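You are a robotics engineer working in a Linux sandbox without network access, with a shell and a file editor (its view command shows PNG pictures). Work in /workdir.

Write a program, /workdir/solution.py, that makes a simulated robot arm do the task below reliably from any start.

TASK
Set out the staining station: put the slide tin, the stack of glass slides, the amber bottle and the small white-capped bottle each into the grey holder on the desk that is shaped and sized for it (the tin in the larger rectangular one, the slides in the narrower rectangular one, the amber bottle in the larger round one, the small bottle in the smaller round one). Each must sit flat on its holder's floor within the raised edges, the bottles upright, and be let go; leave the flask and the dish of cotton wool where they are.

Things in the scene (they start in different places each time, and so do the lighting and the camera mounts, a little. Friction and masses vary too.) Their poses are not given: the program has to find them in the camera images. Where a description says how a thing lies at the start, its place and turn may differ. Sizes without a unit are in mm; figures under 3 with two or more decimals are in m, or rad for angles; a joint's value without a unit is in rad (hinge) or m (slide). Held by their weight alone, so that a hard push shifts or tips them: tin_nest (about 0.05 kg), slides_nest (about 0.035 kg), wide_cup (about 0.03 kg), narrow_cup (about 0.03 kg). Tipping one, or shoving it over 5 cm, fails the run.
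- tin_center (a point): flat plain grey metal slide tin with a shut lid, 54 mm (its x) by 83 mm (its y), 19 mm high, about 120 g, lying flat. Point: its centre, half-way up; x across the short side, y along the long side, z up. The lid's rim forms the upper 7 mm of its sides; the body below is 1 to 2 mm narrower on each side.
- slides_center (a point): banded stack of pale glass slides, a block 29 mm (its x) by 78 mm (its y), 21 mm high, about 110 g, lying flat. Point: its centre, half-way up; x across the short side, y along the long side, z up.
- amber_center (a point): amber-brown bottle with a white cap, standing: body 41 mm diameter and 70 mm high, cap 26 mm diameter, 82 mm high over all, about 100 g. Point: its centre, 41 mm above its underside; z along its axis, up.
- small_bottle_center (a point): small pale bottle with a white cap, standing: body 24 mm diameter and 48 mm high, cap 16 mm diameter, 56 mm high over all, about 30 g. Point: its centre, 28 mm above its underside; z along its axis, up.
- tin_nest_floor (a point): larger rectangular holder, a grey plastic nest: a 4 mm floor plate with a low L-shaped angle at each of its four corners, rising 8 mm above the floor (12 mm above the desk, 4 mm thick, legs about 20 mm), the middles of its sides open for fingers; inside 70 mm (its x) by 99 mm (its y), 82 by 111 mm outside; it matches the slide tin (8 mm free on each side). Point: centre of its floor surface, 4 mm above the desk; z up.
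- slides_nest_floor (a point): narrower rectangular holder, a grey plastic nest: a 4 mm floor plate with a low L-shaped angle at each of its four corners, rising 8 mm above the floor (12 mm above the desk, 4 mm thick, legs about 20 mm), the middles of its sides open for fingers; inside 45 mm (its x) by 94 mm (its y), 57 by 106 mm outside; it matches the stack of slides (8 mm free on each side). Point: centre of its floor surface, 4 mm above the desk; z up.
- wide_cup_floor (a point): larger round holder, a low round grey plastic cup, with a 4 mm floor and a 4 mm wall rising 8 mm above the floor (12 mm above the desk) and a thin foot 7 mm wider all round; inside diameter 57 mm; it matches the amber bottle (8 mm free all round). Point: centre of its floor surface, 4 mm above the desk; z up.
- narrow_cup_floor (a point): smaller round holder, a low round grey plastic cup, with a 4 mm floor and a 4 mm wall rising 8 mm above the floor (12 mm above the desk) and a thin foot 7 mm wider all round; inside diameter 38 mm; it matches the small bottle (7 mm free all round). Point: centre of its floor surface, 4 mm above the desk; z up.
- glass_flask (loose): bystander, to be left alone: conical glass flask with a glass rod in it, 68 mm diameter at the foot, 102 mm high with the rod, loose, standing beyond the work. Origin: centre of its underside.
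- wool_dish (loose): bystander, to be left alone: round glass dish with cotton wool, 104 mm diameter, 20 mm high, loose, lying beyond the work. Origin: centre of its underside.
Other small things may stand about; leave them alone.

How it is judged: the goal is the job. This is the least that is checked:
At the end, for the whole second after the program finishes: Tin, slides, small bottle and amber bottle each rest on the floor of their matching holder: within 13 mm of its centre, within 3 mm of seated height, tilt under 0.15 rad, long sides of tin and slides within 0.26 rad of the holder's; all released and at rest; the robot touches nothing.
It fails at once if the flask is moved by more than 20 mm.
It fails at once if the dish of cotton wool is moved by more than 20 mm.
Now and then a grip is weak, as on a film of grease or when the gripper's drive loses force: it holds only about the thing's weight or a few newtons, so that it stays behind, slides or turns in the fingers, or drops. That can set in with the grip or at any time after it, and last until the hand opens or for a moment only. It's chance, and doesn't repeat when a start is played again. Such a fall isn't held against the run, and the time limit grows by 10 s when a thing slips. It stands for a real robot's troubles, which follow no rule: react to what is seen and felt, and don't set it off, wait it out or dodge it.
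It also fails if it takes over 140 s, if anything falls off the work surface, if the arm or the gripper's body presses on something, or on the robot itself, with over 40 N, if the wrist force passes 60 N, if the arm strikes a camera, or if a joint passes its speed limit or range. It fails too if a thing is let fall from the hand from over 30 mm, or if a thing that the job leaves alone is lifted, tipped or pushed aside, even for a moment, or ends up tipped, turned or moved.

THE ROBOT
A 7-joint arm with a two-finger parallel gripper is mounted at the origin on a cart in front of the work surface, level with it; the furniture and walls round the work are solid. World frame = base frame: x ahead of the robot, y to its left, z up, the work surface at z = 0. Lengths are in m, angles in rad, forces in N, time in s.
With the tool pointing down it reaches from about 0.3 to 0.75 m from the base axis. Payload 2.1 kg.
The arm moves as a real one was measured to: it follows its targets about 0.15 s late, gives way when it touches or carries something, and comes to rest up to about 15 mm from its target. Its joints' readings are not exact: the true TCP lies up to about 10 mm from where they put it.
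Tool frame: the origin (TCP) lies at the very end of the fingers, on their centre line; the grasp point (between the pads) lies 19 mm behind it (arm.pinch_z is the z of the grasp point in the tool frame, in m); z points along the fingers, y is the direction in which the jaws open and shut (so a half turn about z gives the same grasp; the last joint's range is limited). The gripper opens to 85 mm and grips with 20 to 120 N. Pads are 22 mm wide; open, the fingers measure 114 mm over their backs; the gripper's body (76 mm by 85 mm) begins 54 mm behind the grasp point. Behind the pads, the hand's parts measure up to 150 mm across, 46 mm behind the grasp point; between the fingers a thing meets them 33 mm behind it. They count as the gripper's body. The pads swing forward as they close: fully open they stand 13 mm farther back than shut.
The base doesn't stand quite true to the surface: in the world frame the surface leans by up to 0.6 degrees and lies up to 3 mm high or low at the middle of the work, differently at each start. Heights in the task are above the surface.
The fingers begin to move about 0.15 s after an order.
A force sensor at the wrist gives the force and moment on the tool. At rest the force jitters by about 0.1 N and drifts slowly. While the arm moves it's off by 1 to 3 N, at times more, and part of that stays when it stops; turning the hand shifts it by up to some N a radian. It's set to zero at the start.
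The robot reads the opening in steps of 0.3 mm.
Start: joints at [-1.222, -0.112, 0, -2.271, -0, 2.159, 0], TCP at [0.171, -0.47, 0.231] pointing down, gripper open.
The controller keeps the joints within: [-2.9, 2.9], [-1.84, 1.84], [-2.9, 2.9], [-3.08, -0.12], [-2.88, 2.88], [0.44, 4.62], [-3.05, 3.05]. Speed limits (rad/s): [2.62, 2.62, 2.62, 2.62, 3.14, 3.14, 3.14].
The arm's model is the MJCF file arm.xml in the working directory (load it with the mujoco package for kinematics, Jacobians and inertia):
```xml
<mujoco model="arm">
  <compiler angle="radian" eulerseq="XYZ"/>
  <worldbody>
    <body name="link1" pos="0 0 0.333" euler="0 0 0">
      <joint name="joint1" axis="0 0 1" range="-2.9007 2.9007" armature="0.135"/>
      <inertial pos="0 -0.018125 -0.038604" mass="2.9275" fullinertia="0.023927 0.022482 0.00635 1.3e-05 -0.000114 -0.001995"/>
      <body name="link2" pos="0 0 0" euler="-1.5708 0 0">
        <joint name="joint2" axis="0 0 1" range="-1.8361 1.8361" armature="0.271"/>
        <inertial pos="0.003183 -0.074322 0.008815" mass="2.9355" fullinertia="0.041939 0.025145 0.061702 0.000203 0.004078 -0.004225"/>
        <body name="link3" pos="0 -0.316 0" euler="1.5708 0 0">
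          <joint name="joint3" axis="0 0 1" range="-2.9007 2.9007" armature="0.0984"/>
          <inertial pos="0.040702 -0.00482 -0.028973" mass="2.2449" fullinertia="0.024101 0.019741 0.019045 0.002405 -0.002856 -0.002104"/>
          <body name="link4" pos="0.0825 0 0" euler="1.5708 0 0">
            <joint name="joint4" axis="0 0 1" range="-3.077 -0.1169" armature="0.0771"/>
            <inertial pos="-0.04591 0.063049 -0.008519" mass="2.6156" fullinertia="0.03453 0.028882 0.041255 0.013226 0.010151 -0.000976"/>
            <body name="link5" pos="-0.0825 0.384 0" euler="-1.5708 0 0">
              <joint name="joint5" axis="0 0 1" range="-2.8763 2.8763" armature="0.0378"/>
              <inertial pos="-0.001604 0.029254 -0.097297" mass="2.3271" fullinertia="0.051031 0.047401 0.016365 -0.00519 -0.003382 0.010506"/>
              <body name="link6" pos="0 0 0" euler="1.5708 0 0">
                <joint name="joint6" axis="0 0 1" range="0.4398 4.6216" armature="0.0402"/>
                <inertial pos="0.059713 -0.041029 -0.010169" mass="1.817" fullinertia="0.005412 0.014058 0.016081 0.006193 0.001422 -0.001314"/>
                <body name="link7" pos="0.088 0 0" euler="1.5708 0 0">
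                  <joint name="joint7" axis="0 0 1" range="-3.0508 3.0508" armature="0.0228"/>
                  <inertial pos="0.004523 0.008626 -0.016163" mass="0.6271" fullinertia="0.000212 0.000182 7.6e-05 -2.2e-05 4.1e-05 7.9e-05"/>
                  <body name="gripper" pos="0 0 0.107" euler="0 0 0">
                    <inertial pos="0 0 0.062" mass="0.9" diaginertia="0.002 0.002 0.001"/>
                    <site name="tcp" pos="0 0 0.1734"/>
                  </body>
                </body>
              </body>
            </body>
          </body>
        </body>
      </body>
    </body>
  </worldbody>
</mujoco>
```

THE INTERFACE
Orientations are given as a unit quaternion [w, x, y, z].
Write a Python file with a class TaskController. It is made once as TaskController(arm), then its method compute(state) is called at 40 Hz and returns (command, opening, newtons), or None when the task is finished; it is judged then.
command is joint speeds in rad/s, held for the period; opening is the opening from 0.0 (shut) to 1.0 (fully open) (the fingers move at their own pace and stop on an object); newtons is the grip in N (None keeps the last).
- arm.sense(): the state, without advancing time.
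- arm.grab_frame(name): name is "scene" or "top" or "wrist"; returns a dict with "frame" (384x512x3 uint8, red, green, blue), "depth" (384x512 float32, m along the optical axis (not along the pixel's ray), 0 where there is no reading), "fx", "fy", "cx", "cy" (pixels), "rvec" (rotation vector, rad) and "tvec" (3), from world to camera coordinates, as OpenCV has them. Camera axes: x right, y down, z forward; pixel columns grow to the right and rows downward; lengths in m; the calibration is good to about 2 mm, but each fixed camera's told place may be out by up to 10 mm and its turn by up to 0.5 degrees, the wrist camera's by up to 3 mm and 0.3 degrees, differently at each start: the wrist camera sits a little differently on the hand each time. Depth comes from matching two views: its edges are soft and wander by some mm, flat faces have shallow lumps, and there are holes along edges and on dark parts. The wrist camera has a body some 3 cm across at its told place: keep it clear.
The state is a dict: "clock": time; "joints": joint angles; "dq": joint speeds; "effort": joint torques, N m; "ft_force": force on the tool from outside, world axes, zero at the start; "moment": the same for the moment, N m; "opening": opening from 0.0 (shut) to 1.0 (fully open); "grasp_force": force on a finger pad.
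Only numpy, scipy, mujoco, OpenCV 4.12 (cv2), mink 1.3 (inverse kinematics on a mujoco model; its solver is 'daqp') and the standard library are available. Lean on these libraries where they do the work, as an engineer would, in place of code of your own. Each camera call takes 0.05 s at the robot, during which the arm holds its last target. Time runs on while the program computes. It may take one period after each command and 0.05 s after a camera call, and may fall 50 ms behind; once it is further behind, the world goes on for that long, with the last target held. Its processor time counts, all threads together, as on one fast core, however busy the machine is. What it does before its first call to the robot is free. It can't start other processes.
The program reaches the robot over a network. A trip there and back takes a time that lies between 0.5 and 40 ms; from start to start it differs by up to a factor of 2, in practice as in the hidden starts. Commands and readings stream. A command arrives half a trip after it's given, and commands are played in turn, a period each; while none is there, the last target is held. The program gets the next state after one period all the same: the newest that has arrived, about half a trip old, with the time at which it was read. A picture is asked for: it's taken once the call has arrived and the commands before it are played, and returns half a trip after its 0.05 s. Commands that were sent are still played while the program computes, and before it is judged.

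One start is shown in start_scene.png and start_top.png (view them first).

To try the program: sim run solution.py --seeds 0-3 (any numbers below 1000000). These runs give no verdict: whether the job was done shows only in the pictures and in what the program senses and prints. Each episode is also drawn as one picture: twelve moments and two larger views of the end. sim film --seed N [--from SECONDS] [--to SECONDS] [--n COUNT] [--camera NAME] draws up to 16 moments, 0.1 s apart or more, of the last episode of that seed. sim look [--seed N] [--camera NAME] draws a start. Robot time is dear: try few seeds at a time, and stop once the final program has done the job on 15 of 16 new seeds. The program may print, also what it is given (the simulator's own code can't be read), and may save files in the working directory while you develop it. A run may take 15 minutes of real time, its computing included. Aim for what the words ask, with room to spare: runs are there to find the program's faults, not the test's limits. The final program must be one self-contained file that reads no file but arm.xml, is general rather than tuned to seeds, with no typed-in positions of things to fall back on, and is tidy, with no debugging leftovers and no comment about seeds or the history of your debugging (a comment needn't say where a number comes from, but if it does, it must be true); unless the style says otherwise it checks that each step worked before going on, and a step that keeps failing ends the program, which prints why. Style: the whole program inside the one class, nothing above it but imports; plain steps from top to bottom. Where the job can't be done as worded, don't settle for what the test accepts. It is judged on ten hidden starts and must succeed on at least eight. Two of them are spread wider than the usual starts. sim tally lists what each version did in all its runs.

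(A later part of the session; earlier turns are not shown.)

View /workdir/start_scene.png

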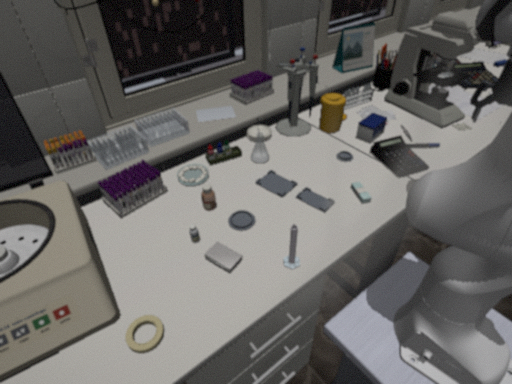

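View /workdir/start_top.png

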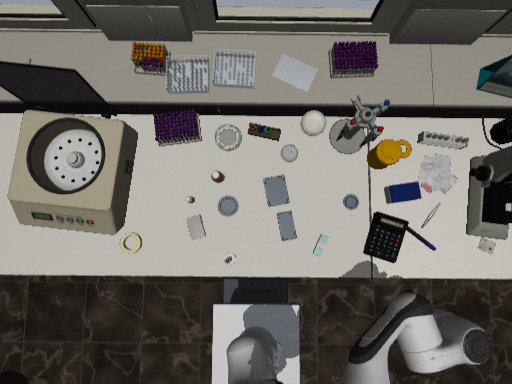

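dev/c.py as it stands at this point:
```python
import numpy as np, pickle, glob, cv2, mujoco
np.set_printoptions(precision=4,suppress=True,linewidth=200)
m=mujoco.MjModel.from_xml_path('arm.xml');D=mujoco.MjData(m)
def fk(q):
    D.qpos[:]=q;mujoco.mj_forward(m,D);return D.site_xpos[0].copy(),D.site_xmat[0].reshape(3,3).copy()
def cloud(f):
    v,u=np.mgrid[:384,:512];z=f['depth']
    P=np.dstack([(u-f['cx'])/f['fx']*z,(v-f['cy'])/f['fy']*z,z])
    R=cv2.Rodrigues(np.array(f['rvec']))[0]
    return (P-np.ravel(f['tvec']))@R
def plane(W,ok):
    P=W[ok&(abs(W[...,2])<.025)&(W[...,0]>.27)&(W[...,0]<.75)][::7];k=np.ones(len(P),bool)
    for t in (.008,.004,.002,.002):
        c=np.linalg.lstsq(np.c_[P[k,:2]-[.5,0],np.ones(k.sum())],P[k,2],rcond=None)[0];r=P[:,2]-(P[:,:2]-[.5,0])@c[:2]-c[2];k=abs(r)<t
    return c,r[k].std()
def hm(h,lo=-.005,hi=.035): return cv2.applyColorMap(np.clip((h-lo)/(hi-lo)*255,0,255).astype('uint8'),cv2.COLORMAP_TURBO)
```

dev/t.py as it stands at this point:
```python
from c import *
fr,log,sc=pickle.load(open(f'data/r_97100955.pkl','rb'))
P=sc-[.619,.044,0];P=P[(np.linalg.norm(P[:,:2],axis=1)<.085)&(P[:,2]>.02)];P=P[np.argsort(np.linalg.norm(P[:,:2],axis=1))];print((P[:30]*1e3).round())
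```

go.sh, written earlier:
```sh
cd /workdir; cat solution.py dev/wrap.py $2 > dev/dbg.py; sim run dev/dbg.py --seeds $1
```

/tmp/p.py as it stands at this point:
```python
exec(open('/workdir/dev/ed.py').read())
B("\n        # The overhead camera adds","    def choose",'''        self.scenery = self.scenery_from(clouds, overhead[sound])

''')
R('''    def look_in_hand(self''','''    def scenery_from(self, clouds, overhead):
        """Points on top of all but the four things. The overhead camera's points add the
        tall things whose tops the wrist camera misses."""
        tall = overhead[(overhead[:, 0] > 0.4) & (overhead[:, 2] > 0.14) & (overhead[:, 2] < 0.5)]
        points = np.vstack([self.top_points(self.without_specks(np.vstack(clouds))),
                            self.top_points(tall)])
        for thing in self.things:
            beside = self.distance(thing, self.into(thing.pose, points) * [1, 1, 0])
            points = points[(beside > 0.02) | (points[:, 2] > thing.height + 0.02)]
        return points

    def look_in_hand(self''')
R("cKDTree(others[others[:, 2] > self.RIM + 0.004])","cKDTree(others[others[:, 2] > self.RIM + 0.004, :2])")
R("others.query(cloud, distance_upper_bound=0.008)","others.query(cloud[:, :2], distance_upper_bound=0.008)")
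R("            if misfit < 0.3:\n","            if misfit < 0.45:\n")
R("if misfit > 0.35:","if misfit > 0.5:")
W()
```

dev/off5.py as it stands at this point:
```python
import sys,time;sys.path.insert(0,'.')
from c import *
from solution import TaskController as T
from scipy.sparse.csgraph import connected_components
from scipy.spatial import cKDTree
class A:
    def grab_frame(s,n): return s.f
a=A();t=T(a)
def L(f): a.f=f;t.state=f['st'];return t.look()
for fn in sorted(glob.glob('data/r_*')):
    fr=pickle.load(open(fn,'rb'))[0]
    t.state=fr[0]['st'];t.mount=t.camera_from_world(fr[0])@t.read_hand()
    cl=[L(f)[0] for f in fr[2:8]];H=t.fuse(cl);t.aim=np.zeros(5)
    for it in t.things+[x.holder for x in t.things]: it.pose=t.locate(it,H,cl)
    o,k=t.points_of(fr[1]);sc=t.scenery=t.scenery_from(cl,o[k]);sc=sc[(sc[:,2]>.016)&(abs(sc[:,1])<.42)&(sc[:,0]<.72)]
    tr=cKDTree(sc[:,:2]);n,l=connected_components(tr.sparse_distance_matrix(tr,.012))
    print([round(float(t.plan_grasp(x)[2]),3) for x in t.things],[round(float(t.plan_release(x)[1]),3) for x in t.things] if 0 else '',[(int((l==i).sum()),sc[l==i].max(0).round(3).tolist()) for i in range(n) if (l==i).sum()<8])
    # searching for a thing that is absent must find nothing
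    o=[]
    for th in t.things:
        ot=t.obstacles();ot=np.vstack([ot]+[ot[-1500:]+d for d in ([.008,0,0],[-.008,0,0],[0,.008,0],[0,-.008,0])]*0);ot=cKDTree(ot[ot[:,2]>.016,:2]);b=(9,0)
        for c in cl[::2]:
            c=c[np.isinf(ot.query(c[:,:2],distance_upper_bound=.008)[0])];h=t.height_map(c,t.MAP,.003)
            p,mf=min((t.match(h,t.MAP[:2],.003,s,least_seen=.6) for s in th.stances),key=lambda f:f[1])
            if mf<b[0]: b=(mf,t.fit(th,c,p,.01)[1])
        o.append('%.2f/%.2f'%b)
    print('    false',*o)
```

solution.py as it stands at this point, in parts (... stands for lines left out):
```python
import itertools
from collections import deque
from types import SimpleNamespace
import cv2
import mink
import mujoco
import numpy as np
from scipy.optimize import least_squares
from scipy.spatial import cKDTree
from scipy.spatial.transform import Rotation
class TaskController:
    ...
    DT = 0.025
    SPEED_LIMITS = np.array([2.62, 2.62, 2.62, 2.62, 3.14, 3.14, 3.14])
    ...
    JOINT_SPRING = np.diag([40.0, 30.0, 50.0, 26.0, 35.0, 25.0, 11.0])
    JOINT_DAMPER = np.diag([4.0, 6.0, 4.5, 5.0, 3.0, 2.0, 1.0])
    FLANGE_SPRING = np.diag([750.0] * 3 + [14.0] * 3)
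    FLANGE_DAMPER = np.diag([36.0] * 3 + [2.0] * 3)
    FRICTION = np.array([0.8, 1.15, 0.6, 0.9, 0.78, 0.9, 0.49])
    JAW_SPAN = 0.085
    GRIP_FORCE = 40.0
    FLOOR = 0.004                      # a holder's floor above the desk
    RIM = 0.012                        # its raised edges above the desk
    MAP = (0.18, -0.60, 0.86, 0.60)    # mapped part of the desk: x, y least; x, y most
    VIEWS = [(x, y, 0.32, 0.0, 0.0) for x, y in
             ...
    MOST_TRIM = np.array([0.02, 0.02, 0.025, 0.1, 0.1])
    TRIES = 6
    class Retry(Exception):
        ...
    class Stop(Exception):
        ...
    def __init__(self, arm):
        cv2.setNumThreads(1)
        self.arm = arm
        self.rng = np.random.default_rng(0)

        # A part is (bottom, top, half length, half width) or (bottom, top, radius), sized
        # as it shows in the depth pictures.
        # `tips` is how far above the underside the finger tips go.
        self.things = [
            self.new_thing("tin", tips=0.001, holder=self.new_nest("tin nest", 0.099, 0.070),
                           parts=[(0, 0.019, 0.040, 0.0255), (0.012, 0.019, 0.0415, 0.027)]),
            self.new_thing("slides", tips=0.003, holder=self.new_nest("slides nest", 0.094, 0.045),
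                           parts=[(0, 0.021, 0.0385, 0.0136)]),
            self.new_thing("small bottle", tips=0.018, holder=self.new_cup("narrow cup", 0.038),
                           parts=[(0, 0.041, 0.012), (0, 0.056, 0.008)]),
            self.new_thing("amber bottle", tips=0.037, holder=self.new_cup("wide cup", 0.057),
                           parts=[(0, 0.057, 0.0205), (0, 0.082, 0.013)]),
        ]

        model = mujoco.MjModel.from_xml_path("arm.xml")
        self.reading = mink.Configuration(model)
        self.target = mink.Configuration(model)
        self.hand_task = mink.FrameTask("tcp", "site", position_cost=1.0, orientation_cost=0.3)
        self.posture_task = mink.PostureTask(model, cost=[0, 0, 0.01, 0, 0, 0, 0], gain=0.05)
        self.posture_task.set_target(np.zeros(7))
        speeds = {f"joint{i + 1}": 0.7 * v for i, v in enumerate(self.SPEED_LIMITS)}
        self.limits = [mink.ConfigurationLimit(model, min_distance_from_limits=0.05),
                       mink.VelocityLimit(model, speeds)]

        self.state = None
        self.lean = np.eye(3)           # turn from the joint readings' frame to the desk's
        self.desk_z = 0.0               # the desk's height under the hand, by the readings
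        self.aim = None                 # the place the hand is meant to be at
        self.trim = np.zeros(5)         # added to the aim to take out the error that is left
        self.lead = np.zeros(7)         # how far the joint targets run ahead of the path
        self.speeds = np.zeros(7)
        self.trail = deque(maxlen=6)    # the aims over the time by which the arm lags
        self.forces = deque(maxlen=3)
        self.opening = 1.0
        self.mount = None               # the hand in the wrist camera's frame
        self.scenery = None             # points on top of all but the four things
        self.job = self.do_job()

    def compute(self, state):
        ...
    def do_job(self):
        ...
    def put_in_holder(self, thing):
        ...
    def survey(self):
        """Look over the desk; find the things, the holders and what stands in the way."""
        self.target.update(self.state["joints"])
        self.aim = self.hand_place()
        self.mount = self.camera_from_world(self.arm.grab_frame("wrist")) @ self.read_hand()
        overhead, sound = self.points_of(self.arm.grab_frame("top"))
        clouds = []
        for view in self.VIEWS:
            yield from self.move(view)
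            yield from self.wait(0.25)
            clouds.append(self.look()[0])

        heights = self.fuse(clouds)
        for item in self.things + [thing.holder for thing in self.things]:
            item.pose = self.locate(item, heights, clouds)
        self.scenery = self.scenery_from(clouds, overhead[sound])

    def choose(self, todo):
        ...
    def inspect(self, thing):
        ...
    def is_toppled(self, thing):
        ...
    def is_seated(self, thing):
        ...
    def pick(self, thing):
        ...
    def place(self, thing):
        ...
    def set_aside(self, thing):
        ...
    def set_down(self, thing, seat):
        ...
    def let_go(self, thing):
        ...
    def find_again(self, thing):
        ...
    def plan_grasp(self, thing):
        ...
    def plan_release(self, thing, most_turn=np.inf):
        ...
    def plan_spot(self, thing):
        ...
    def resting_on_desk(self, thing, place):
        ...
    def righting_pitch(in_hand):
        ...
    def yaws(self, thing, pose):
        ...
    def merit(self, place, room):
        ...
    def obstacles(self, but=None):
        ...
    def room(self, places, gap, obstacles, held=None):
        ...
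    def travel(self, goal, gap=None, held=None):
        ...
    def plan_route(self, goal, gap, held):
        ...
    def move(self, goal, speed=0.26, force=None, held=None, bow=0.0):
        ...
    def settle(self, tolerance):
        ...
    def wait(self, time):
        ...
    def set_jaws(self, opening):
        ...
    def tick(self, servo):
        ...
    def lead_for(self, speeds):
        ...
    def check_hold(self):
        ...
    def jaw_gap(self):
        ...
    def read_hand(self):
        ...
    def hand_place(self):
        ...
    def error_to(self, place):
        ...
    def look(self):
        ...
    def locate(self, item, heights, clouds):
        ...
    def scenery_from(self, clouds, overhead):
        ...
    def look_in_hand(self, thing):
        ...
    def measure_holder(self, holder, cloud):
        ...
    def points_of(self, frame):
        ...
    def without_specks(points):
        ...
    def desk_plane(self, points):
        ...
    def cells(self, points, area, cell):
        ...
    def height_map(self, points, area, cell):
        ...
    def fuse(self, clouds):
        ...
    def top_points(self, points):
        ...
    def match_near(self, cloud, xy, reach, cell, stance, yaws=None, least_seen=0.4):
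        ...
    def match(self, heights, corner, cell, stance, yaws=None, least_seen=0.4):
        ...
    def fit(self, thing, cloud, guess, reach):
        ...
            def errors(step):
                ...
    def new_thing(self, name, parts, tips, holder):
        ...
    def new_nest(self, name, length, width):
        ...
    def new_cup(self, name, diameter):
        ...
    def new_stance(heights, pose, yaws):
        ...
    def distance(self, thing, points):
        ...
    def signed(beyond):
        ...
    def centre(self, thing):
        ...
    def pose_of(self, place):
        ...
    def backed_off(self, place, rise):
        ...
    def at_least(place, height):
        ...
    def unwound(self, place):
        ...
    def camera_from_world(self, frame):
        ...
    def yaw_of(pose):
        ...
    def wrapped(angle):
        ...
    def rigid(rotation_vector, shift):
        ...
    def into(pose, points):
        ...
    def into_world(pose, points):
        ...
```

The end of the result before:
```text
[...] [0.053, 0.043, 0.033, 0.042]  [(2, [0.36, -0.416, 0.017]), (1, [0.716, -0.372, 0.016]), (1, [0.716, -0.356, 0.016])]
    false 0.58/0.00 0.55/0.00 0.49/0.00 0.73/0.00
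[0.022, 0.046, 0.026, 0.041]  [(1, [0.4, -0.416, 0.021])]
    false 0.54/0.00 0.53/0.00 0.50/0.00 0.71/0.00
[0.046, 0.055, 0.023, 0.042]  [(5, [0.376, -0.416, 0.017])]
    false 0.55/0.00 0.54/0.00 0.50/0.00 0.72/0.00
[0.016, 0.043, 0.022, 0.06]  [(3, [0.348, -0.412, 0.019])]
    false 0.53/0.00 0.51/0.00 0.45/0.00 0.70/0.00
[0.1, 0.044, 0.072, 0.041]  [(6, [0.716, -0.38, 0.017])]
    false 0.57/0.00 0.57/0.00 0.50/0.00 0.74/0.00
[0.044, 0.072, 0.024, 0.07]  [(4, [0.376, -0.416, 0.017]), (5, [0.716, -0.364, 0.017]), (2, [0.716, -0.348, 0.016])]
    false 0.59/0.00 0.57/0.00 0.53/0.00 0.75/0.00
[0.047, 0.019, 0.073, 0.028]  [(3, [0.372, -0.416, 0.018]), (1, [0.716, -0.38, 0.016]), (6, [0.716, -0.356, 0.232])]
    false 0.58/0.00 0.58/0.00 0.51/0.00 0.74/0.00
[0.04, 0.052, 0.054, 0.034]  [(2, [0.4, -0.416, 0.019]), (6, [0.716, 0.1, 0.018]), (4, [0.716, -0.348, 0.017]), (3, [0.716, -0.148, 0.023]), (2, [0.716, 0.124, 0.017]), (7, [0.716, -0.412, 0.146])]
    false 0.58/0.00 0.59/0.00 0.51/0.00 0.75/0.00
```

```bash
cd /workdir; sed -n '/^    def move(/,$p' solution.py; awk 'length>110' solution.py
```

```bash
cd /workdir; sim run solution.py --seeds 100-107
```

```text
    def move(self, goal, speed=0.26, force=None, held=None, bow=0.0):
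        """Go smoothly to the goal; tell whether an upward push of `force` ended the move."""
        start, change = self.aim.copy(), np.array(goal) - self.aim
        length = np.linalg.norm(change[:3]) + np.linalg.norm(bow)
        swing = np.arctan2(goal[1], goal[0]) - np.arctan2(start[1], start[0])
        turn = max(abs(change[3] - swing), 1.3 * abs(swing), 1.6 * abs(change[4]))
        time = max(length / speed, 2.4 * np.sqrt(length), turn / 0.95, 0.7 * np.sqrt(turn))
        count = int(np.ceil(time / self.DT))
        at_rest = np.mean(self.forces, axis=0)
        for step in range(1, count + 1 + (self.trail.maxlen if force else 0)):
            share = min(step / max(count, 1), 1.0)
            share = share ** 3 * (10 - 15 * share + 6 * share ** 2)
            self.aim = start + change * share + bow * 4 * share * (1 - share)
            yield from self.tick(servo=[1, 1, force is None, 1, 1])
            if held:
                self.check_hold()
            if force and (np.mean(self.forces, axis=0) - at_rest)[2] > force:
                yield from self.move([*self.aim[:2], self.hand_place()[2], *self.aim[3:]])
                return True
        return False

    def settle(self, tolerance):
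        """Hold the aim until the hand is on it, or as near as it gets in a second and a half."""
        for step in range(60):
            yield from self.tick(servo=1)
            error = self.error_to(self.aim)
            if step >= 6 and np.abs(error[:3]).max() < tolerance and np.abs(error[3:]).max() < 0.015:
                return

    def wait(self, time):
        for _ in range(round(time / self.DT)):
            yield from self.tick(servo=0)

    def set_jaws(self, opening):
        """Order the fingers to an opening and wait until they stand still."""
        self.opening = opening
        gaps = deque(maxlen=8)
        for step in range(100):
            yield from self.tick(servo=0)
            gaps.append(self.jaw_gap())
            if step >= 16 and np.ptp(gaps) < 0.0005:
                break
        if opening > 0 and self.jaw_gap() < opening * self.JAW_SPAN - 0.005:
            raise self.Stop("the fingers do not open")

    def tick(self, servo):
        """One period: trim away the error left on the `servo` axes and head for the aim."""
        self.trail.append(self.aim.copy())
        recent = np.abs(self.trail[-1] - self.trail[0])
        slow = np.r_[[recent[:2].max() < 0.003] * 2, recent[:3].max() < 0.003, recent[3:] < 0.01]
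        self.trim += 3.0 * self.DT * np.multiply(servo, slow) * self.error_to(self.trail[0])
        self.trim = np.clip(self.trim, -self.MOST_TRIM, self.MOST_TRIM)

        self.hand_task.set_target(mink.SE3.from_matrix(self.pose_of(self.aim + self.trim)))
        speeds = mink.solve_ik(self.target, [self.hand_task, self.posture_task], self.DT,
                               "daqp", damping=1e-5, limits=self.limits)
        self.target.integrate_inplace(speeds, self.DT)
        command = speeds + 0.5 * (self.lead_for(speeds) - self.lead) / self.DT
        command = np.clip(command, -0.8 * self.SPEED_LIMITS, 0.8 * self.SPEED_LIMITS)
        self.lead += (command - speeds) * self.DT
        self.speeds = speeds
        yield command, self.opening, self.GRIP_FORCE

    def lead_for(self, speeds):
        """How far the joint targets must run ahead to pull the arm along at these speeds."""
        jacobian = self.target.get_frame_jacobian("gripper", "body")
        spring = self.JOINT_SPRING + jacobian.T @ self.FLANGE_SPRING @ jacobian
        damper = self.JOINT_DAMPER + jacobian.T @ self.FLANGE_DAMPER @ jacobian
        speeding_up = np.clip((speeds - self.speeds) / self.DT, -5, 5)
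        pull = (0.9 * self.FRICTION * np.tanh(speeds / 0.01) + damper @ speeds
                + self.target.get_inertia_matrix() @ speeding_up)
        return np.linalg.solve(spring, pull)

    def check_hold(self):
        if self.jaw_gap() < 0.008:
            raise self.Retry("it fell from the hand")

    def jaw_gap(self):
        return self.state["opening"] * self.JAW_SPAN

    def read_hand(self):
        self.reading.update(self.state["joints"])
        return self.reading.get_transform_frame_to_world("tcp", "site").as_matrix()

    def hand_place(self):
        pose = self.read_hand()
        turn = self.lean @ pose[:3, :3]
        yaw = np.arctan2(turn[0, 1], -turn[1, 1])
        pitch = np.arctan2(-turn[2, 0], -turn[2, 2])
        return np.array([*pose[:2, 3], pose[2, 3] - self.desk_z, yaw, pitch])

    def error_to(self, place):
        error = place - self.hand_place()
        error[3] = self.wrapped(error[3])
        return error

    # ---------------------------------------------------------------- seeing

    def look(self):
        """A wrist picture: its points, levelled on the desk and without the hand's own, and
        the hand's pose. The levelling also corrects the joint readings hereabouts."""
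        frame = self.arm.grab_frame("wrist")
        hand = np.linalg.inv(self.camera_from_world(frame)) @ self.mount
        points, sound = self.points_of(frame)
        local = self.into(hand, points)
        across, along, depth = np.abs(local[..., 0]), np.abs(local[..., 1]), local[..., 2]
        linkage = (depth < -0.046) & (across < 0.03)
        fingers = (depth < 0.0) & (across < 0.017) & (along > self.jaw_gap() / 2 - 0.002)
        own = (linkage | fingers) & (along < 0.08) & (frame["depth"] > 0)
        own = cv2.dilate(own.astype(np.uint8), np.ones((9, 9), np.uint8)) > 0
        points = points[sound & ~own] - hand[:3, 3] * [1, 1, 0]

        slope_x, slope_y, self.desk_z = self.desk_plane(points)
        self.lean = Rotation.from_rotvec([-slope_y, slope_x, 0]).as_matrix()
        points = (points - [0, 0, hand[2, 3]]) @ self.lean.T
        hand[:3, :3] = self.lean @ hand[:3, :3]
        hand[2, 3] -= self.desk_z
        return points + hand[:3, 3], hand

    def locate(self, item, heights, clouds):
        """Where the item is: the best match in the fused map that a single view bears out."""
        stance, heights, found = item.stances[0], heights.copy(), []
        for _ in range(4):
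            pose, _ = self.match(heights, self.MAP[:2], 0.003, stance)
            misfit = min(self.match_near(cloud, pose[:2, 3], 0.012, 0.002, stance,
                                         [self.yaw_of(pose)], least_seen=0.6)[1] for cloud in clouds)
            found.append((misfit, pose))
            if misfit < 0.12:
                break
            row, column = np.round((pose[:2, 3] - self.MAP[:2]) / 0.003).astype(int)
            heights[row - 10:row + 11, column - 10:column + 11] = 0
        misfit, pose = min(found, key=lambda candidate: candidate[0])
        if misfit > 0.25:
            raise self.Stop(f"{item.name} not to be seen on the desk")
        return pose

    def scenery_from(self, clouds, overhead):
        """Points on top of all but the four things. The overhead camera's points add the
        tall things whose tops the wrist camera misses."""
        tall = overhead[(overhead[:, 0] > 0.4) & (overhead[:, 2] > 0.14) & (overhead[:, 2] < 0.5)]
        points = np.vstack([self.top_points(self.without_specks(np.vstack(clouds))),
                            self.top_points(tall)])
        for thing in self.things:
            beside = self.distance(thing, self.into(thing.pose, points) * [1, 1, 0])
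            points = points[(beside > 0.02) | (points[:, 2] > thing.height + 0.02)]
        return points

    def look_in_hand(self, thing):
        """Measure how the thing sits between the fingers; give back the picture's points."""
        self.check_hold()
        cloud, hand = self.look()
        pose, share = self.fit(thing, cloud, hand @ thing.in_hand, reach=0.03)
        if share > 0.5:
            thing.in_hand = np.linalg.inv(hand) @ pose
        thing.pose = hand @ thing.in_hand
        return cloud

    def measure_holder(self, holder, cloud):
        """Place the holder anew from as much of it as shows past the thing in the hand."""
        low = cloud[cloud[:, 2] < self.RIM + 0.003]
        for reach, cell, turn in ((0.014, 0.001, 0.08), (0.04, 0.002, 0.4)):
            yaws = self.yaw_of(holder.pose) + np.arange(-turn, turn + 0.01, 0.02)
            pose, misfit = self.match_near(low, holder.pose[:2, 3], reach, cell, holder.stances[0],
                                           yaws, least_seen=0.12)
            if misfit < 0.15:
                holder.pose = pose
                return

    def points_of(self, frame):
        """Each pixel's point in the world, and whether it is sound: not a hole or an edge's smear."""
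        z = frame["depth"]
        kernel = np.ones((3, 3), np.uint8)
        step = cv2.dilate(z, kernel) - cv2.erode(np.where(z > 0, z, np.float32(9)), kernel)
        rows, columns = np.indices(z.shape)
        points = np.dstack([(columns - frame["cx"]) / frame["fx"] * z,
                            (rows - frame["cy"]) / frame["fy"] * z, z])
        return self.into(self.camera_from_world(frame), points), (z > 0) & (step < 0.003 + 0.025 * z)

    @staticmethod
    def without_specks(points):
        """The points, less those above the desk that have hardly any neighbours."""
        raised = points[:, 2] > 0.006
        fifth = cKDTree(points[raised]).query(points[raised], k=[5], distance_upper_bound=0.005)[0]
        return np.vstack([points[~raised], points[raised][np.isfinite(fifth[:, 0])]])

    def desk_plane(self, points):
        """Slopes and height of the plane that has most points on it and few beneath it."""
        near = points[np.abs(points[:, 2]) < 0.03]
        if len(near) < 3000:
            raise self.Stop("the wrist camera does not see the desk")
        near = near[self.rng.choice(len(near), 3000, replace=False)]
        terms, z = np.c_[near[:, :2], np.ones(len(near))], near[:, 2]
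        triples = self.rng.integers(len(near), size=(100, 3))
        planes = (np.linalg.pinv(terms[triples]) @ z[triples][..., None])[..., 0]
        gaps = z - planes @ terms.T
        plane = planes[np.argmax((np.abs(gaps) < 0.0012).sum(1) - 2 * (gaps < -0.0025).sum(1))]
        for _ in range(3):
            on = np.abs(z - terms @ plane) < 0.0015
            plane = np.linalg.lstsq(terms[on], z[on], rcond=None)[0]
        return plane

    def cells(self, points, area, cell):
        """The grid's shape, each inlying point's flat index in it, and those points' heights."""
        shape = np.ceil((np.array(area[2:]) - area[:2]) / cell).astype(int) + 1
        index = np.round((points[:, :2] - area[:2]) / cell).astype(int)
        inside = ((index >= 0) & (index < shape)).all(1) & (points[:, 2] > -0.01)
        return shape, np.ravel_multi_index(index[inside].T, shape), points[inside, 2]

    def height_map(self, points, area, cell):
        """Mean height in each cell, rows along x; NaN where nothing was seen."""
        shape, index, z = self.cells(points, area, cell)
        count = np.bincount(index, minlength=shape.prod())
        total = np.bincount(index, z, minlength=shape.prod())
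        return np.where(count > 0, total / np.maximum(count, 1), np.nan).reshape(shape)

    def fuse(self, clouds):
        maps = np.ma.masked_invalid([self.height_map(cloud, self.MAP, 0.003) for cloud in clouds])
        return maps.mean(axis=0).filled(np.nan)

    def top_points(self, points):
        """The highest point in each 4 mm cell, but for cells that mostly show bare desk."""
        shape, index, z = self.cells(points, self.MAP, 0.004)
        top = np.zeros(shape.prod())
        np.maximum.at(top, index, z)
        raised = np.bincount(index, z > 0.006, minlength=shape.prod())
        top[raised <= 0.35 * np.bincount(index, minlength=shape.prod())] = 0
        top = top.reshape(shape)
        return np.c_[np.argwhere(top > 0) * 0.004 + self.MAP[:2], top[top > 0]]

    def match_near(self, cloud, xy, reach, cell, stance, yaws=None, least_seen=0.4):
        half = reach + len(stance.heights) // 2 * 0.001
        area = (*(xy - half), *(xy + half))
        return self.match(self.height_map(cloud, area, cell), area[:2], cell, stance, yaws, least_seen)

    def match(self, heights, corner, cell, stance, yaws=None, least_seen=0.4):
        """Slide and turn a stance's height pattern over the map: the best pose, and its
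        squared error as a share of the pattern's own."""
        seen = np.isfinite(heights).astype(np.float32)
        heights = np.nan_to_num(heights * 1000).astype(np.float32)
        source = cv2.GaussianBlur(stance.heights * 1000, (0, 0), 400 * cell + 0.4)
        middle = len(source) // 2
        half = int(middle * 0.001 / cell)
        best = np.eye(4), np.inf
        for yaw in stance.yaws if yaws is None or len(stance.yaws) == 1 else yaws:
            warp = cv2.getRotationMatrix2D((middle, middle), np.degrees(yaw), 0.001 / cell)
            warp[:, 2] += half - middle
            pattern, window = (cv2.warpAffine(image, warp, (2 * half + 1,) * 2)
                               for image in (source, stance.window))
            own, cross, other = (cv2.matchTemplate(a, b, cv2.TM_CCORR) for a, b in
                                 ((seen, pattern ** 2), (heights, pattern), (heights ** 2, window)))
            misfit = (own - 2 * cross + other) / np.maximum(own, 1.0)
            misfit[own < least_seen * (pattern ** 2).sum()] = np.inf
            at = np.unravel_index(np.argmin(misfit), misfit.shape)
            if misfit[at] < best[1]:
                xy = corner + (np.array(at) + half) * cell
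                best = self.rigid([0, 0, yaw], [*xy, 0]) @ stance.pose, misfit[at]
        return best

    def fit(self, thing, cloud, guess, reach):
        """Lay the thing's shape on the points near it: its pose, and the share that lie on it."""
        pose, share = guess, 0.0
        centre = self.into_world(guess, thing.middle)
        cloud = cloud[cloud[:, 2] > self.RIM + 0.002]
        cloud = cloud[np.linalg.norm(cloud - centre, axis=1) < 0.06 + reach]
        for band in (reach, 0.004):
            points = self.into(pose, cloud)
            points = points[self.distance(thing, points) < band]
            if len(points) < 60:
                return guess, 0.0
            points = points[self.rng.integers(len(points), size=700)] - thing.middle

            def errors(step):
                moved = self.into(self.rigid(step[3:] * 0.03, step[:3] * 0.001), points)
                return np.r_[self.distance(thing, moved + thing.middle) * 1000, 0.15 * step]

            result = least_squares(errors, np.zeros(6), loss="soft_l1", f_scale=0.7,
                                   max_nfev=15, ftol=1e-3)
            step = self.rigid(result.x[3:] * 0.03, result.x[:3] * 0.001 + thing.middle)
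            pose = pose @ step @ self.rigid([0, 0, 0], -thing.middle)
            share = np.mean(np.abs(result.fun[:-6]) < 2.0)
        return pose, share

    # ---------------------------------------------------------------- shapes

    def new_thing(self, name, parts, tips, holder):
        height = max(part[1] for part in parts)
        thing = SimpleNamespace(
            name=name, parts=parts, tips=tips, holder=holder, height=height,
            width=2 * max(part[-1] for part in parts), round=len(parts[0]) == 3,
            middle=np.array([0, 0, height / 2]), pose=None, in_hand=None, tries=0, done=False)
        steps = np.arange(-0.06, 0.0605, 0.001)
        grid = np.stack(np.meshgrid(steps, steps, steps + 0.06, indexing="ij"), axis=-1)
        coarse = grid[::4, ::4, ::4].reshape(-1, 3)
        near = coarse[np.abs(self.distance(thing, coarse)) < 0.002]
        slope = np.stack([self.distance(thing, near + step) - self.distance(thing, near - step)
                          for step in np.eye(3) * 1e-5], axis=1) / 2e-5
        thing.surface = near - slope * self.distance(thing, near)[:, None]
        ways = [(np.eye(4), [0.0] if thing.round else np.arange(24) * np.pi / 24)]
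        if thing.round:
            lying = self.rigid([0, np.pi / 2, 0], [-height / 2, 0, thing.width / 2])
            ways.append((lying, np.arange(36) * np.pi / 18))
        thing.stances = []
        for pose, yaws in ways:
            inside = self.distance(thing, self.into(pose, grid)) <= 1e-6
            thing.stances.append(self.new_stance((grid[..., 2] * inside).max(2), pose, yaws))
        return thing

    def new_nest(self, name, length, width):
        x, y = np.abs(np.mgrid[-80:81, -80:81]) * 0.001 - np.array([length, width])[:, None, None] / 2
        outside = np.maximum(x, y)
        heights = np.where(outside < 0.006, self.FLOOR, 0.0)
        heights[(outside > 0) & (outside < 0.0041) & (np.minimum(x, y) > -0.016)] = self.RIM
        stance = self.new_stance(heights, np.eye(4), np.arange(36) * np.pi / 36)
        return SimpleNamespace(name=name, stances=[stance], pose=None,
                               radius=np.hypot(length, width) / 2 + 0.008)

    def new_cup(self, name, diameter):
        outside = np.hypot(*np.mgrid[-50:51, -50:51]) * 0.001 - diameter / 2
        heights = np.select([outside < 0, outside < 0.004, outside < 0.011], [self.FLOOR, self.RIM, 0.003])
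        return SimpleNamespace(name=name, stances=[self.new_stance(heights, np.eye(4), [0.0])],
                               pose=None, radius=diameter / 2 + 0.011)

    @staticmethod
    def new_stance(heights, pose, yaws):
        """One way of lying on the desk, as heights on a 1 mm grid with a margin of bare desk."""
        radius = np.linalg.norm(np.argwhere(heights > 0) - len(heights) // 2, axis=1).max()
        size = 2 * int(radius) + 21
        heights = cv2.getRectSubPix(heights.astype(np.float32), (size, size), (len(heights) // 2,) * 2)
        window = cv2.dilate((heights > 0).astype(np.float32),
                            cv2.getStructuringElement(cv2.MORPH_ELLIPSE, (17, 17)))
        return SimpleNamespace(heights=heights, window=window, pose=pose, yaws=yaws)

    def distance(self, thing, points):
        """Signed distance to the thing's surface from points in its own frame."""
        flat = np.abs(points[..., :2])
        if thing.round:
            flat = np.linalg.norm(flat, axis=-1, keepdims=True)
        return np.min([self.signed(np.concatenate(
            [flat - size, np.abs(points[..., 2:] - (bottom + top) / 2) - (top - bottom) / 2], axis=-1))
            for bottom, top, *size in thing.parts], axis=0)

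    @staticmethod
    def signed(beyond):
        """Signed distance to a block, given how far a point is beyond each of its faces."""
        return np.linalg.norm(np.maximum(beyond, 0), axis=-1) + np.minimum(beyond.max(-1), 0)

    # ---------------------------------------------------------------- geometry

    def centre(self, thing):
        return self.into_world(thing.pose, thing.middle)

    def pose_of(self, place):
        pose = np.eye(4)
        pose[:3, :3] = Rotation.from_euler("ZYX", [place[3], place[4], np.pi]).as_matrix()
        pose[:3, 3] = place[:3]
        return pose

    def backed_off(self, place, rise):
        """The place drawn back along the fingers until it is `rise` higher."""
        along = self.pose_of(place)[:3, 2]
        return place + np.r_[along * rise / along[2], 0, 0]

    @staticmethod
    def at_least(place, height):
        return np.array([*place[:2], max(place[2], height), *place[3:]])

    def unwound(self, place):
        """The same place, its yaw within half a turn of the arm's heading."""
        heading = np.arctan2(place[1], place[0])
        return np.array([*place[:3], heading + self.wrapped(place[3] - heading), place[4]])

    def camera_from_world(self, frame):
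        return self.rigid(np.ravel(frame["rvec"]), np.ravel(frame["tvec"]))

    @staticmethod
    def yaw_of(pose):
        return np.arctan2(pose[1, 0], pose[0, 0])

    @staticmethod
    def wrapped(angle):
        return (angle + np.pi) % (2 * np.pi) - np.pi

    @staticmethod
    def rigid(rotation_vector, shift):
        pose = np.eye(4)
        pose[:3, :3] = cv2.Rodrigues(np.array(rotation_vector, float))[0]
        pose[:3, 3] = shift
        return pose

    @staticmethod
    def into(pose, points):
        return (points - pose[:3, 3]) @ pose[:3, :3]

    @staticmethod
    def into_world(pose, points):
        return np.asarray(points) @ pose[:3, :3].T + pose[:3, 3]
        for x, y, side in itertools.product(np.arange(0.40, 0.62, 0.03), np.arange(-0.3, 0.31, 0.03), (-1, 1)):
```

```text
seed 100: ran (62.07 s, 2.27 s of it while the program computed)
  peaks (forces smoothed over 0.04 s; joint_speed as a share of its limit): {'wrist_N': 8.44, 'joint_speed': 0.49}
  printed:
    21.3 s: tin seen seated in its holder
    36.1 s: slides seen seated in its holder
    47.1 s: small bottle seen seated in its holder
    59.9 s: amber bottle seen seated in its holder
    The staining station is set out.
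seed 101: ran (61.65 s, 2.04 s of it while the program computed)
  peaks (forces smoothed over 0.04 s; joint_speed as a share of its limit): {'wrist_N': 7.64, 'joint_speed': 0.58}
  printed:
    21.7 s: tin seen seated in its holder
    33.8 s: slides seen seated in its holder
    46.9 s: small bottle seen seated in its holder
    59.5 s: amber bottle seen seated in its holder
    The staining station is set out.
seed 102: ran (64.13 s, 2.37 s of it while the program computed)
  peaks (forces smoothed over 0.04 s; joint_speed as a share of its limit): {'wrist_N': 7.47, 'joint_speed': 0.63}
  printed:
    23.0 s: tin seen seated in its holder
    35.5 s: slides seen seated in its holder
    47.8 s: small bottle seen seated in its holder
    62.0 s: amber bottle seen seated in its holder
    The staining station is set out.
seed 103: ran (71.28 s, 2.75 s of it while the program computed)
  peaks (forces smoothed over 0.04 s; joint_speed as a share of its limit): {'wrist_N': 8.67, 'joint_speed': 0.59}
  printed:
    15.5 s: tin to be tried again: it fell from the hand
    30.2 s: tin seen seated in its holder
    41.5 s: slides seen seated in its holder
    53.8 s: small bottle seen seated in its holder
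    69.1 s: amber bottle seen seated in its holder
    The staining station is set out.
seed 104: ran (65.58 s, 2.11 s of it while the program computed)
  peaks (forces smoothed over 0.04 s; joint_speed as a share of its limit): {'wrist_N': 7.82, 'joint_speed': 0.59}
  printed:
    22.9 s: tin seen seated in its holder
    35.3 s: slides seen seated in its holder
    50.3 s: small bottle seen seated in its holder
    63.4 s: amber bottle seen seated in its holder
    The staining station is set out.
seed 105: ran (10.77 s, 0.42 s of it while the program computed)
  peaks (forces smoothed over 0.04 s; joint_speed as a share of its limit): {'wrist_N': 1.91, 'joint_speed': 0.39}
  printed:
    Stopped: slides not to be seen on the desk
seed 106: ran (52.12 s, 4.57 s of it while the program computed)
  peaks (forces smoothed over 0.04 s; joint_speed as a share of its limit): {'wrist_N': 7.36, 'joint_speed': 0.39}
  printed:
    27.1 s: tin seen seated in its holder
    31.0 s: slides to be tried again: there is no room for the hand round it or its holder
    34.6 s: slides to be tried again: there is no room for the hand round it or its holder
    38.1 s: slides to be tried again: there is no room for the hand round it or its holder
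    41.5 s: slides to be tried again: there is no room for the hand round it or its holder
    45.1 s: slides to be tried again: there is no room for the hand round it or its holder
    48.6 s: slides to be tried again: there is no room for the hand round it or its holder
    Stopped: slides not in its holder after 6 tries
seed 107: ran (65.53 s, 2.52 s of it while the program computed)
  peaks (forces smoothed over 0.04 s; joint_speed as a share of its limit): {'wrist_N': 8.15, 'joint_speed': 0.52}
  printed:
    23.5 s: tin seen seated in its holder
    35.6 s: slides seen seated in its holder
    48.2 s: small bottle seen seated in its holder
    63.4 s: amber bottle seen seated in its holder
    The staining station is set out.
seed 100 drawn, picture: /workdir/pics/film_33_100.png
seed 101 drawn, picture: /workdir/pics/film_33_101.png
seed 102 drawn, picture: /workdir/pics/film_33_102.png
seed 103 drawn, picture: /workdir/pics/film_33_103.png
seed 104 drawn, picture: /workdir/pics/film_33_104.png
seed 105 drawn, picture: /workdir/pics/film_33_105.png
seed 106 drawn, picture: /workdir/pics/film_33_106.png
seed 107 drawn, picture: /workdir/pics/film_33_107.png
8 run
```

```bash
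cd /workdir; cat > dev/surv.py <<'E'
    def choose(s,todo):
        for t in todo: print(t.name,t.pose[:2,3].round(3),round(s.yaw_of(t.pose),2),t.holder.pose[:2,3].round(3),s.plan_grasp(t),s.plan_release(t))
        raise s.Stop('survey only')
E
bash dev/go.sh 105,106 dev/surv.py
```

View /workdir/pics/film_33_105.png

View /workdir/pics/film_33_106.png

```text
seed 105: ran (10.8 s, 0.45 s of it while the program computed)
  peaks (forces smoothed over 0.04 s; joint_speed as a share of its limit): {'wrist_N': 1.91, 'joint_speed': 0.39}
  printed:
    tag 37918261
    Stopped: slides not to be seen on the desk
seed 106: ran (11.47 s, 1.06 s of it while the program computed)
  peaks (forces smoothed over 0.04 s; joint_speed as a share of its limit): {'wrist_N': 1.91, 'joint_speed': 0.39}
  printed:
    tag 37908873
    tin [0.615 0.291] 2.62 [ 0.624 -0.333] (array([ 0.615     ,  0.291     ,  0.001     , -0.52359878,  0.        ]), 0.082, np.float64(0.026921627212378233)) (array([ 0.624     , -0.333     ,  0.005     , -0.08726646, -0.        ]), np.float64(0.04039760916258991))
    slides [0.525 0.21 ] 1.31 [ 0.456 -0.255] (array([0.525     , 0.21      , 0.003     , 1.30899694, 0.        ]), 0.0552, np.float64(0.0583804771743652)) (array([ 0.456     , -0.255     ,  0.007     , -0.26179939, -0.        ]), np.float64(-0.020762890715180123))
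    small bottle [0.678 0.045] 0.0 [ 0.615 -0.108] (array([6.78000000e-01, 4.50000000e-02, 1.80000000e-02, 2.08166817e-16,
           0.00000000e+00]), 0.052000000000000005, np.float64(0.042000035710795386)) (array([ 0.615, -0.108,  0.022,  0.   , -0.   ]), np.float64(0.05058507687956194))
    amber bottle [0.54 0.  ] 0.0 [0.45  0.084] (array([0.54 , 0.   , 0.037, 0.   , 0.   ]), 0.069, np.float64(0.05510677458713353)) (array([ 4.50000000e-01,  8.40000000e-02,  4.10000000e-02, -1.38777878e-16,
           -0.00000000e+00]), np.float64(0.0663857777856231))
    Stopped: survey only
seed 105 drawn, picture: /workdir/pics/film_35_105.png
seed 106 drawn, picture: /workdir/pics/film_35_106.png
2 run
```

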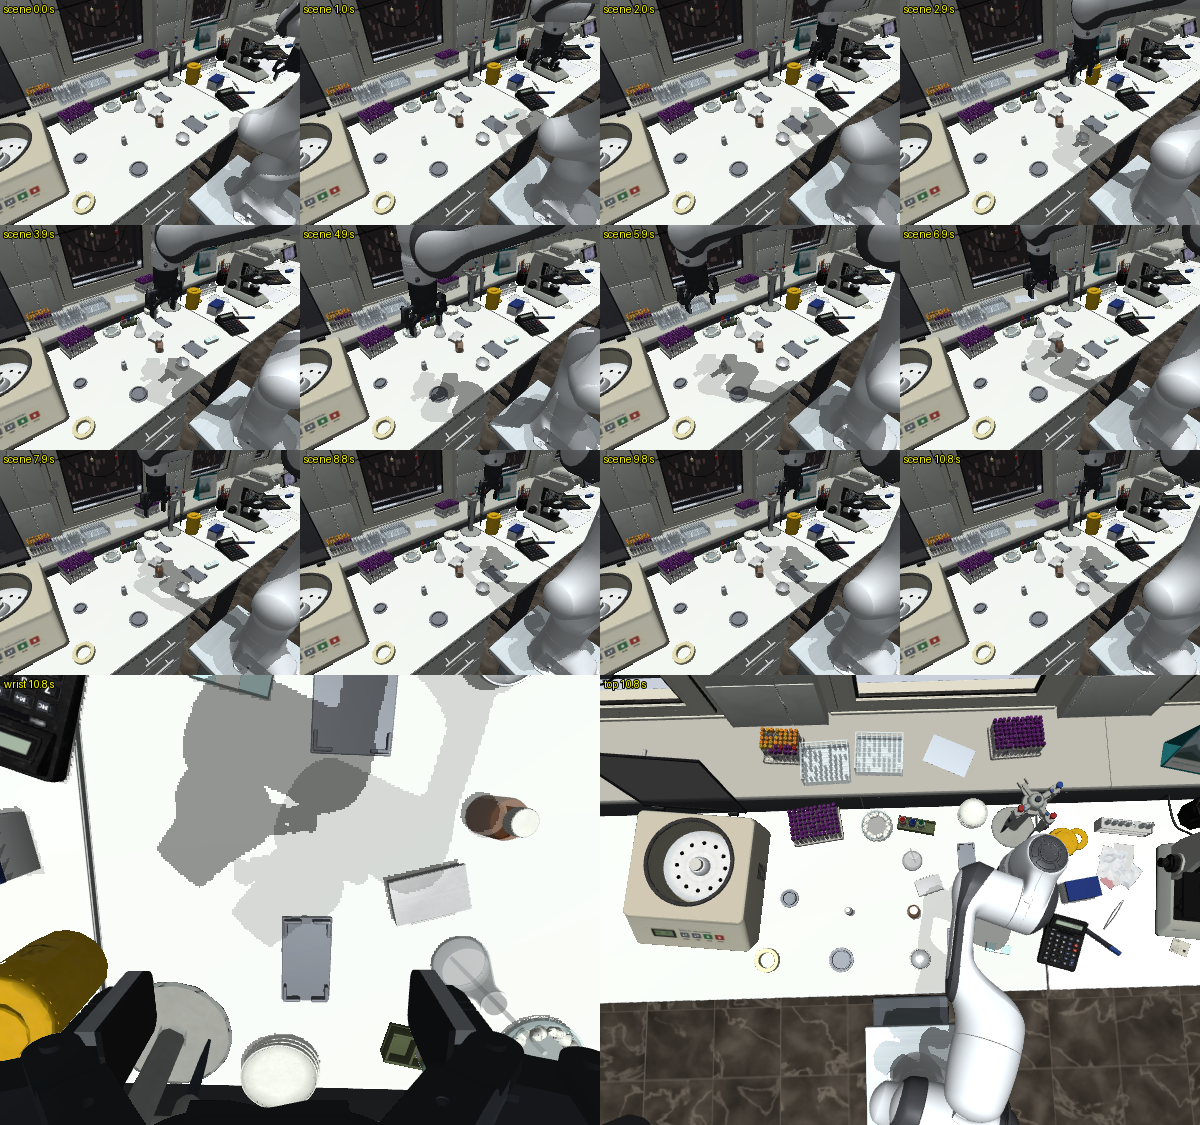

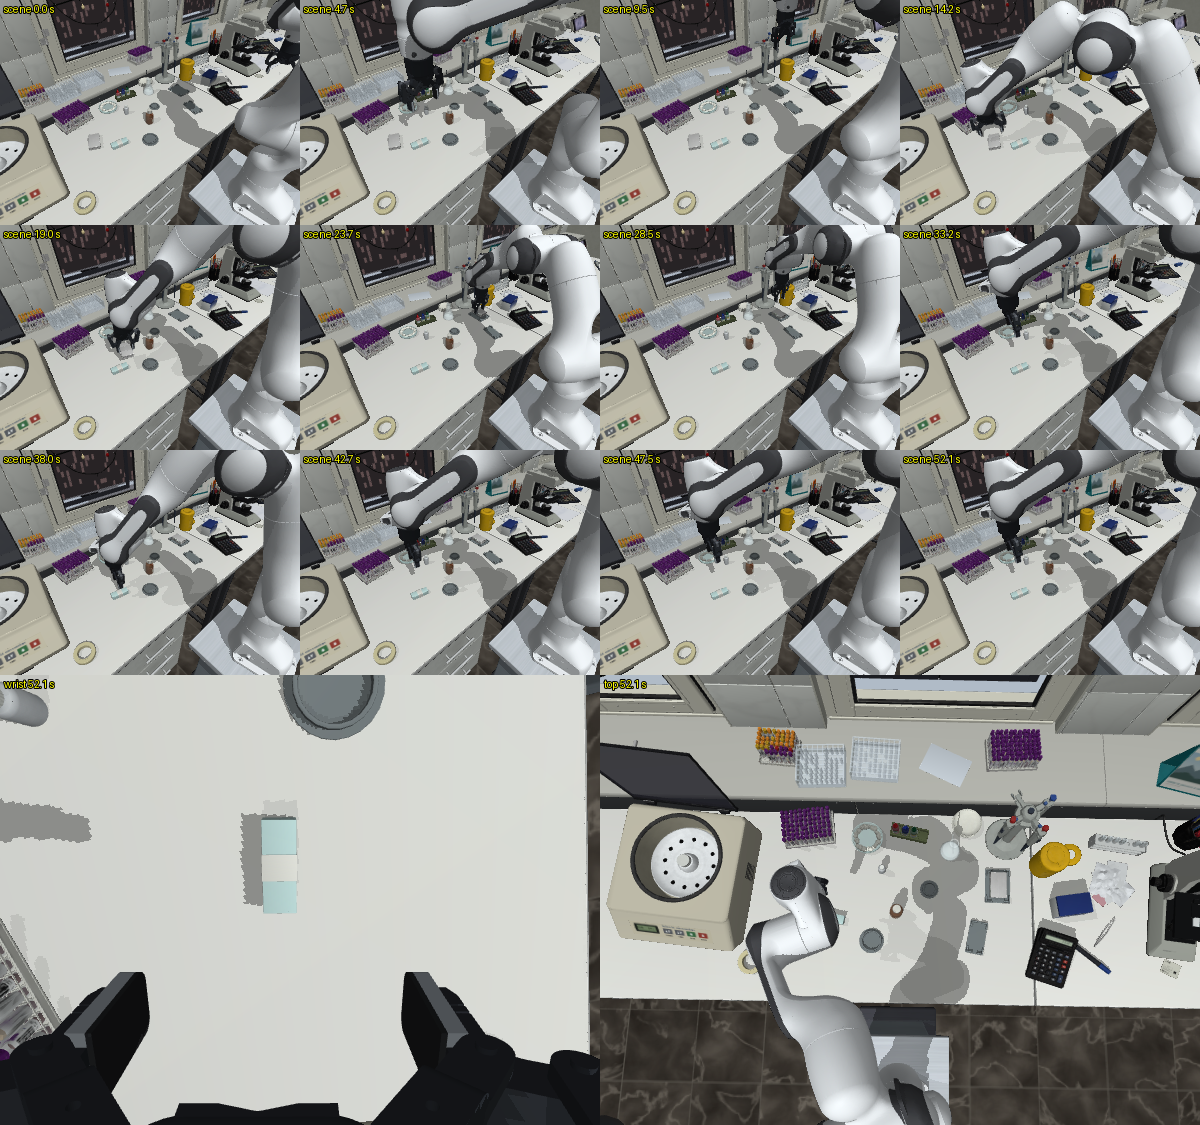

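```bash
cd /workdir; cat > dev/t.py <<'E'
import sys,time;sys.path.insert(0,'.')
from c import *
from solution import TaskController as T
class A:
    def grab_frame(s,n): return s.f
a=A();t=T(a)
def L(f): a.f=f;t.state=f['st'];return t.look()
for fn in sorted(glob.glob('data/r_*')):
    fr=pickle.load(open(fn,'rb'))[0]
    t.state=fr[0]['st'];t.mount=t.camera_from_world(fr[0])@t.read_hand();o=[]
    for f in fr[2:5]:
        c,h=L(f);P=t.into(h,c[c[:,2]>.16]);P=P[np.linalg.norm(P[:,:2],axis=1)<.15];o.append((len(P),(P.min(0)*1e3).round().tolist(),(P.max(0)*1e3).round().tolist()) if len(P) else 0)
    print(fn,o)
E
python dev/t.py
```

```text
data/r_08247218.pkl [0, 0, 0]
data/r_08267561.pkl [0, 0, 0]
data/r_08283600.pkl [0, 0, 0]
data/r_37908873.pkl [(6, [24.0, 26.0, -36.0], [27.0, 27.0, -33.0]), 0, 0]
data/r_37918261.pkl [(1117, [-11.0, 39.0, -44.0], [9.0, 40.0, -19.0]), (1048, [-10.0, 39.0, -44.0], [7.0, 40.0, -19.0]), (1160, [-10.0, 38.0, -44.0], [7.0, 40.0, -19.0])]
data/r_38289839.pkl [0, 0, 0]
data/r_53263688.pkl [0, 0, 0]
data/r_53270703.pkl [0, 0, 0]
data/r_66720431.pkl [0, 0, 0]
data/r_66729084.pkl [0, 0, 0]
data/r_66740515.pkl [0, 0, 0]
data/r_66740516.pkl [0, 0, 0]
data/r_73911143.pkl [0, 0, 0]
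data/r_74287200.pkl [0, 0, 0]
data/r_84858587.pkl [0, 0, 0]
data/r_84864801.pkl [0, 0, 0]
data/r_97100955.pkl [0, 0, 0]
```

```bash
cd /workdir; cat > /tmp/p.py <<'E'
exec(open('/workdir/dev/ed.py').read())
R('''        self.mount = self.camera_from_world(self.arm.grab_frame("wrist")) @ self.read_hand()
''','''        self.calibrate(self.arm.grab_frame("wrist"))
''')
R('''        self.scenery = None  ''','''        self.camera_shift = 0.0         # how far aside the wrist camera sees the jaws' middle
        self.scenery = None  ''')
B("    def look(self):","        slope_x",'''    def calibrate(self, frame):
        """Note how the wrist camera sits on the hand; the open pads show its sideways error."""
        hand = self.read_hand()
        self.mount = self.camera_from_world(frame) @ hand
        points, sound = self.points_of(frame)
        x, y, z = self.into(hand, points[sound]).T
        on_pad = (np.abs(x) < 0.007) & (np.abs(z + 0.032) < 0.01) & (np.abs(np.abs(y) - 0.042) < 0.007)
        left, right = y[on_pad & (y < 0)], y[on_pad & (y > 0)]
        if min(len(left), len(right)) > 50:
            self.camera_shift = (np.median(left) + np.median(right)) / 2

    def look(self, holding=False):
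        """A wrist picture: its points, levelled on the desk and without the hand's own, and
        the hand's pose. The levelling also corrects the joint readings hereabouts."""
        frame = self.arm.grab_frame("wrist")
        hand = np.linalg.inv(self.camera_from_world(frame)) @ self.mount
        points, sound = self.points_of(frame)
        points -= self.camera_shift * hand[:3, 1]
        local = self.into(hand, points)
        across, along, depth = np.abs(local[..., 0]), np.abs(local[..., 1]), local[..., 2]
        own = (across < 0.06) & (along < 0.09) & (depth < 0.012) & (frame["depth"] > 0)
        if holding:
            fingers = (depth < 0.0) & (across < 0.017) & (along > self.jaw_gap() / 2 - 0.002)
            own &= fingers | (depth < -0.046)
        own = cv2.dilate(own.astype(np.uint8), np.ones((9, 9), np.uint8)) > 0
        points = points[sound & ~own] - hand[:3, 3] * [1, 1, 0]

''')
R("cloud, hand = self.look()\n        pose, share = self.fit(thing, cloud, hand @","cloud, hand = self.look(holding=True)\n        pose, share = self.fit(thing, cloud, hand @")
R('''        for x, y, side in itertools.product(np.arange(0.40, 0.62, 0.03), np.arange(-0.3, 0.31, 0.03), (-1, 1)):
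''','''        xs, ys = np.arange(0.40, 0.62, 0.03), np.arange(-0.3, 0.31, 0.03)
        for x, y, side in itertools.product(xs, ys, (-1, 1)):
''')
W()
E
python /tmp/p.py
sed -i 's/t.mount=t.camera_from_world(fr\[0\])@t.read_hand()/t.camera_shift=9;t.calibrate(fr[0]);print(round(t.camera_shift*1e3,1),end=" ")/' dev/t.py dev/off5.py; python dev/t.py; sed -i '/# searching/,$d; s/for x in t.things\] if 0 else ..,/for x in t.things],/; s/(l==i).sum()<8\]/(l==i).sum()<8 and sc[l==i,0].max()<.71 and abs(sc[l==i,1]).max()<.41]/' dev/off5.py; python dev/off5.py
```

```text
1.1 data/r_08247218.pkl [0, 0, 0]
-1.2 data/r_08267561.pkl [0, 0, 0]
-0.9 data/r_08283600.pkl [0, 0, 0]
-1.3 data/r_37908873.pkl [0, 0, 0]
-3.4 data/r_37918261.pkl [0, 0, 0]
1.1 data/r_38289839.pkl [0, 0, 0]
1.1 data/r_53263688.pkl [0, 0, 0]
-0.8 data/r_53270703.pkl [0, 0, 0]
-0.7 data/r_66720431.pkl [0, 0, 0]
1.0 data/r_66729084.pkl [0, 0, 0]
-1.6 data/r_66740515.pkl [0, 0, 0]
-2.3 data/r_66740516.pkl [0, 0, 0]
-1.6 data/r_73911143.pkl [0, 0, 0]
1.8 data/r_74287200.pkl [0, 0, 0]
-1.9 data/r_84858587.pkl [0, 0, 0]
1.1 data/r_84864801.pkl [0, 0, 0]
-0.9 data/r_97100955.pkl [0, 0, 0]
1.1 [0.048, 0.022, 0.07, 0.061] [0.024, 0.023, 0.073, 0.083] []
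-1.2 [0.056, 0.054, 0.025, 0.035] [0.084, 0.031, 0.021, 0.045] []
-0.9 [0.043, 0.05, 0.059, 0.048] [0.044, 0.046, 0.044, 0.09] []
-1.3 [0.029, 0.06, 0.042, 0.055] [0.04, 0.1, 0.051, 0.066] []
-3.4 [0.006, 0.059, 0.1, 0.045] [0.029, 0.014, 0.022, 0.1] []
1.1 [0.048, 0.022, 0.07, 0.031] [0.024, 0.023, 0.073, 0.083] []
1.1 [0.048, 0.022, 0.07, 0.031] [0.024, 0.023, 0.073, 0.083] []
-0.8 [0.064, 0.031, 0.019, 0.036] [0.039, 0.071, 0.048, 0.085] []
-0.7 [0.036, 0.051, 0.023, 0.028] [0.099, 0.046, 0.048, 0.032] []
1.0 [0.053, 0.043, 0.033, 0.042] [0.051, 0.1, 0.013, 0.037] []
-1.6 [0.022, 0.047, 0.025, 0.042] [0.027, 0.031, 0.024, 0.089] []
-2.3 [0.046, 0.055, 0.023, 0.043] [0.076, 0.057, 0.036, 0.087] []
-1.6 [0.015, 0.041, 0.022, 0.06] [0.048, 0.07, 0.051, 0.075] []
1.8 [0.1, 0.043, 0.07, 0.041] [0.071, 0.03, 0.027, 0.058] []
-1.9 [0.045, 0.073, 0.027, 0.068] [0.075, 0.031, 0.029, 0.074] []
1.1 [0.047, 0.019, 0.072, 0.028] [0.019, 0.023, 0.072, 0.083] []
-0.9 [0.04, 0.049, 0.054, 0.034] [0.035, 0.032, 0.029, 0.044] []
```

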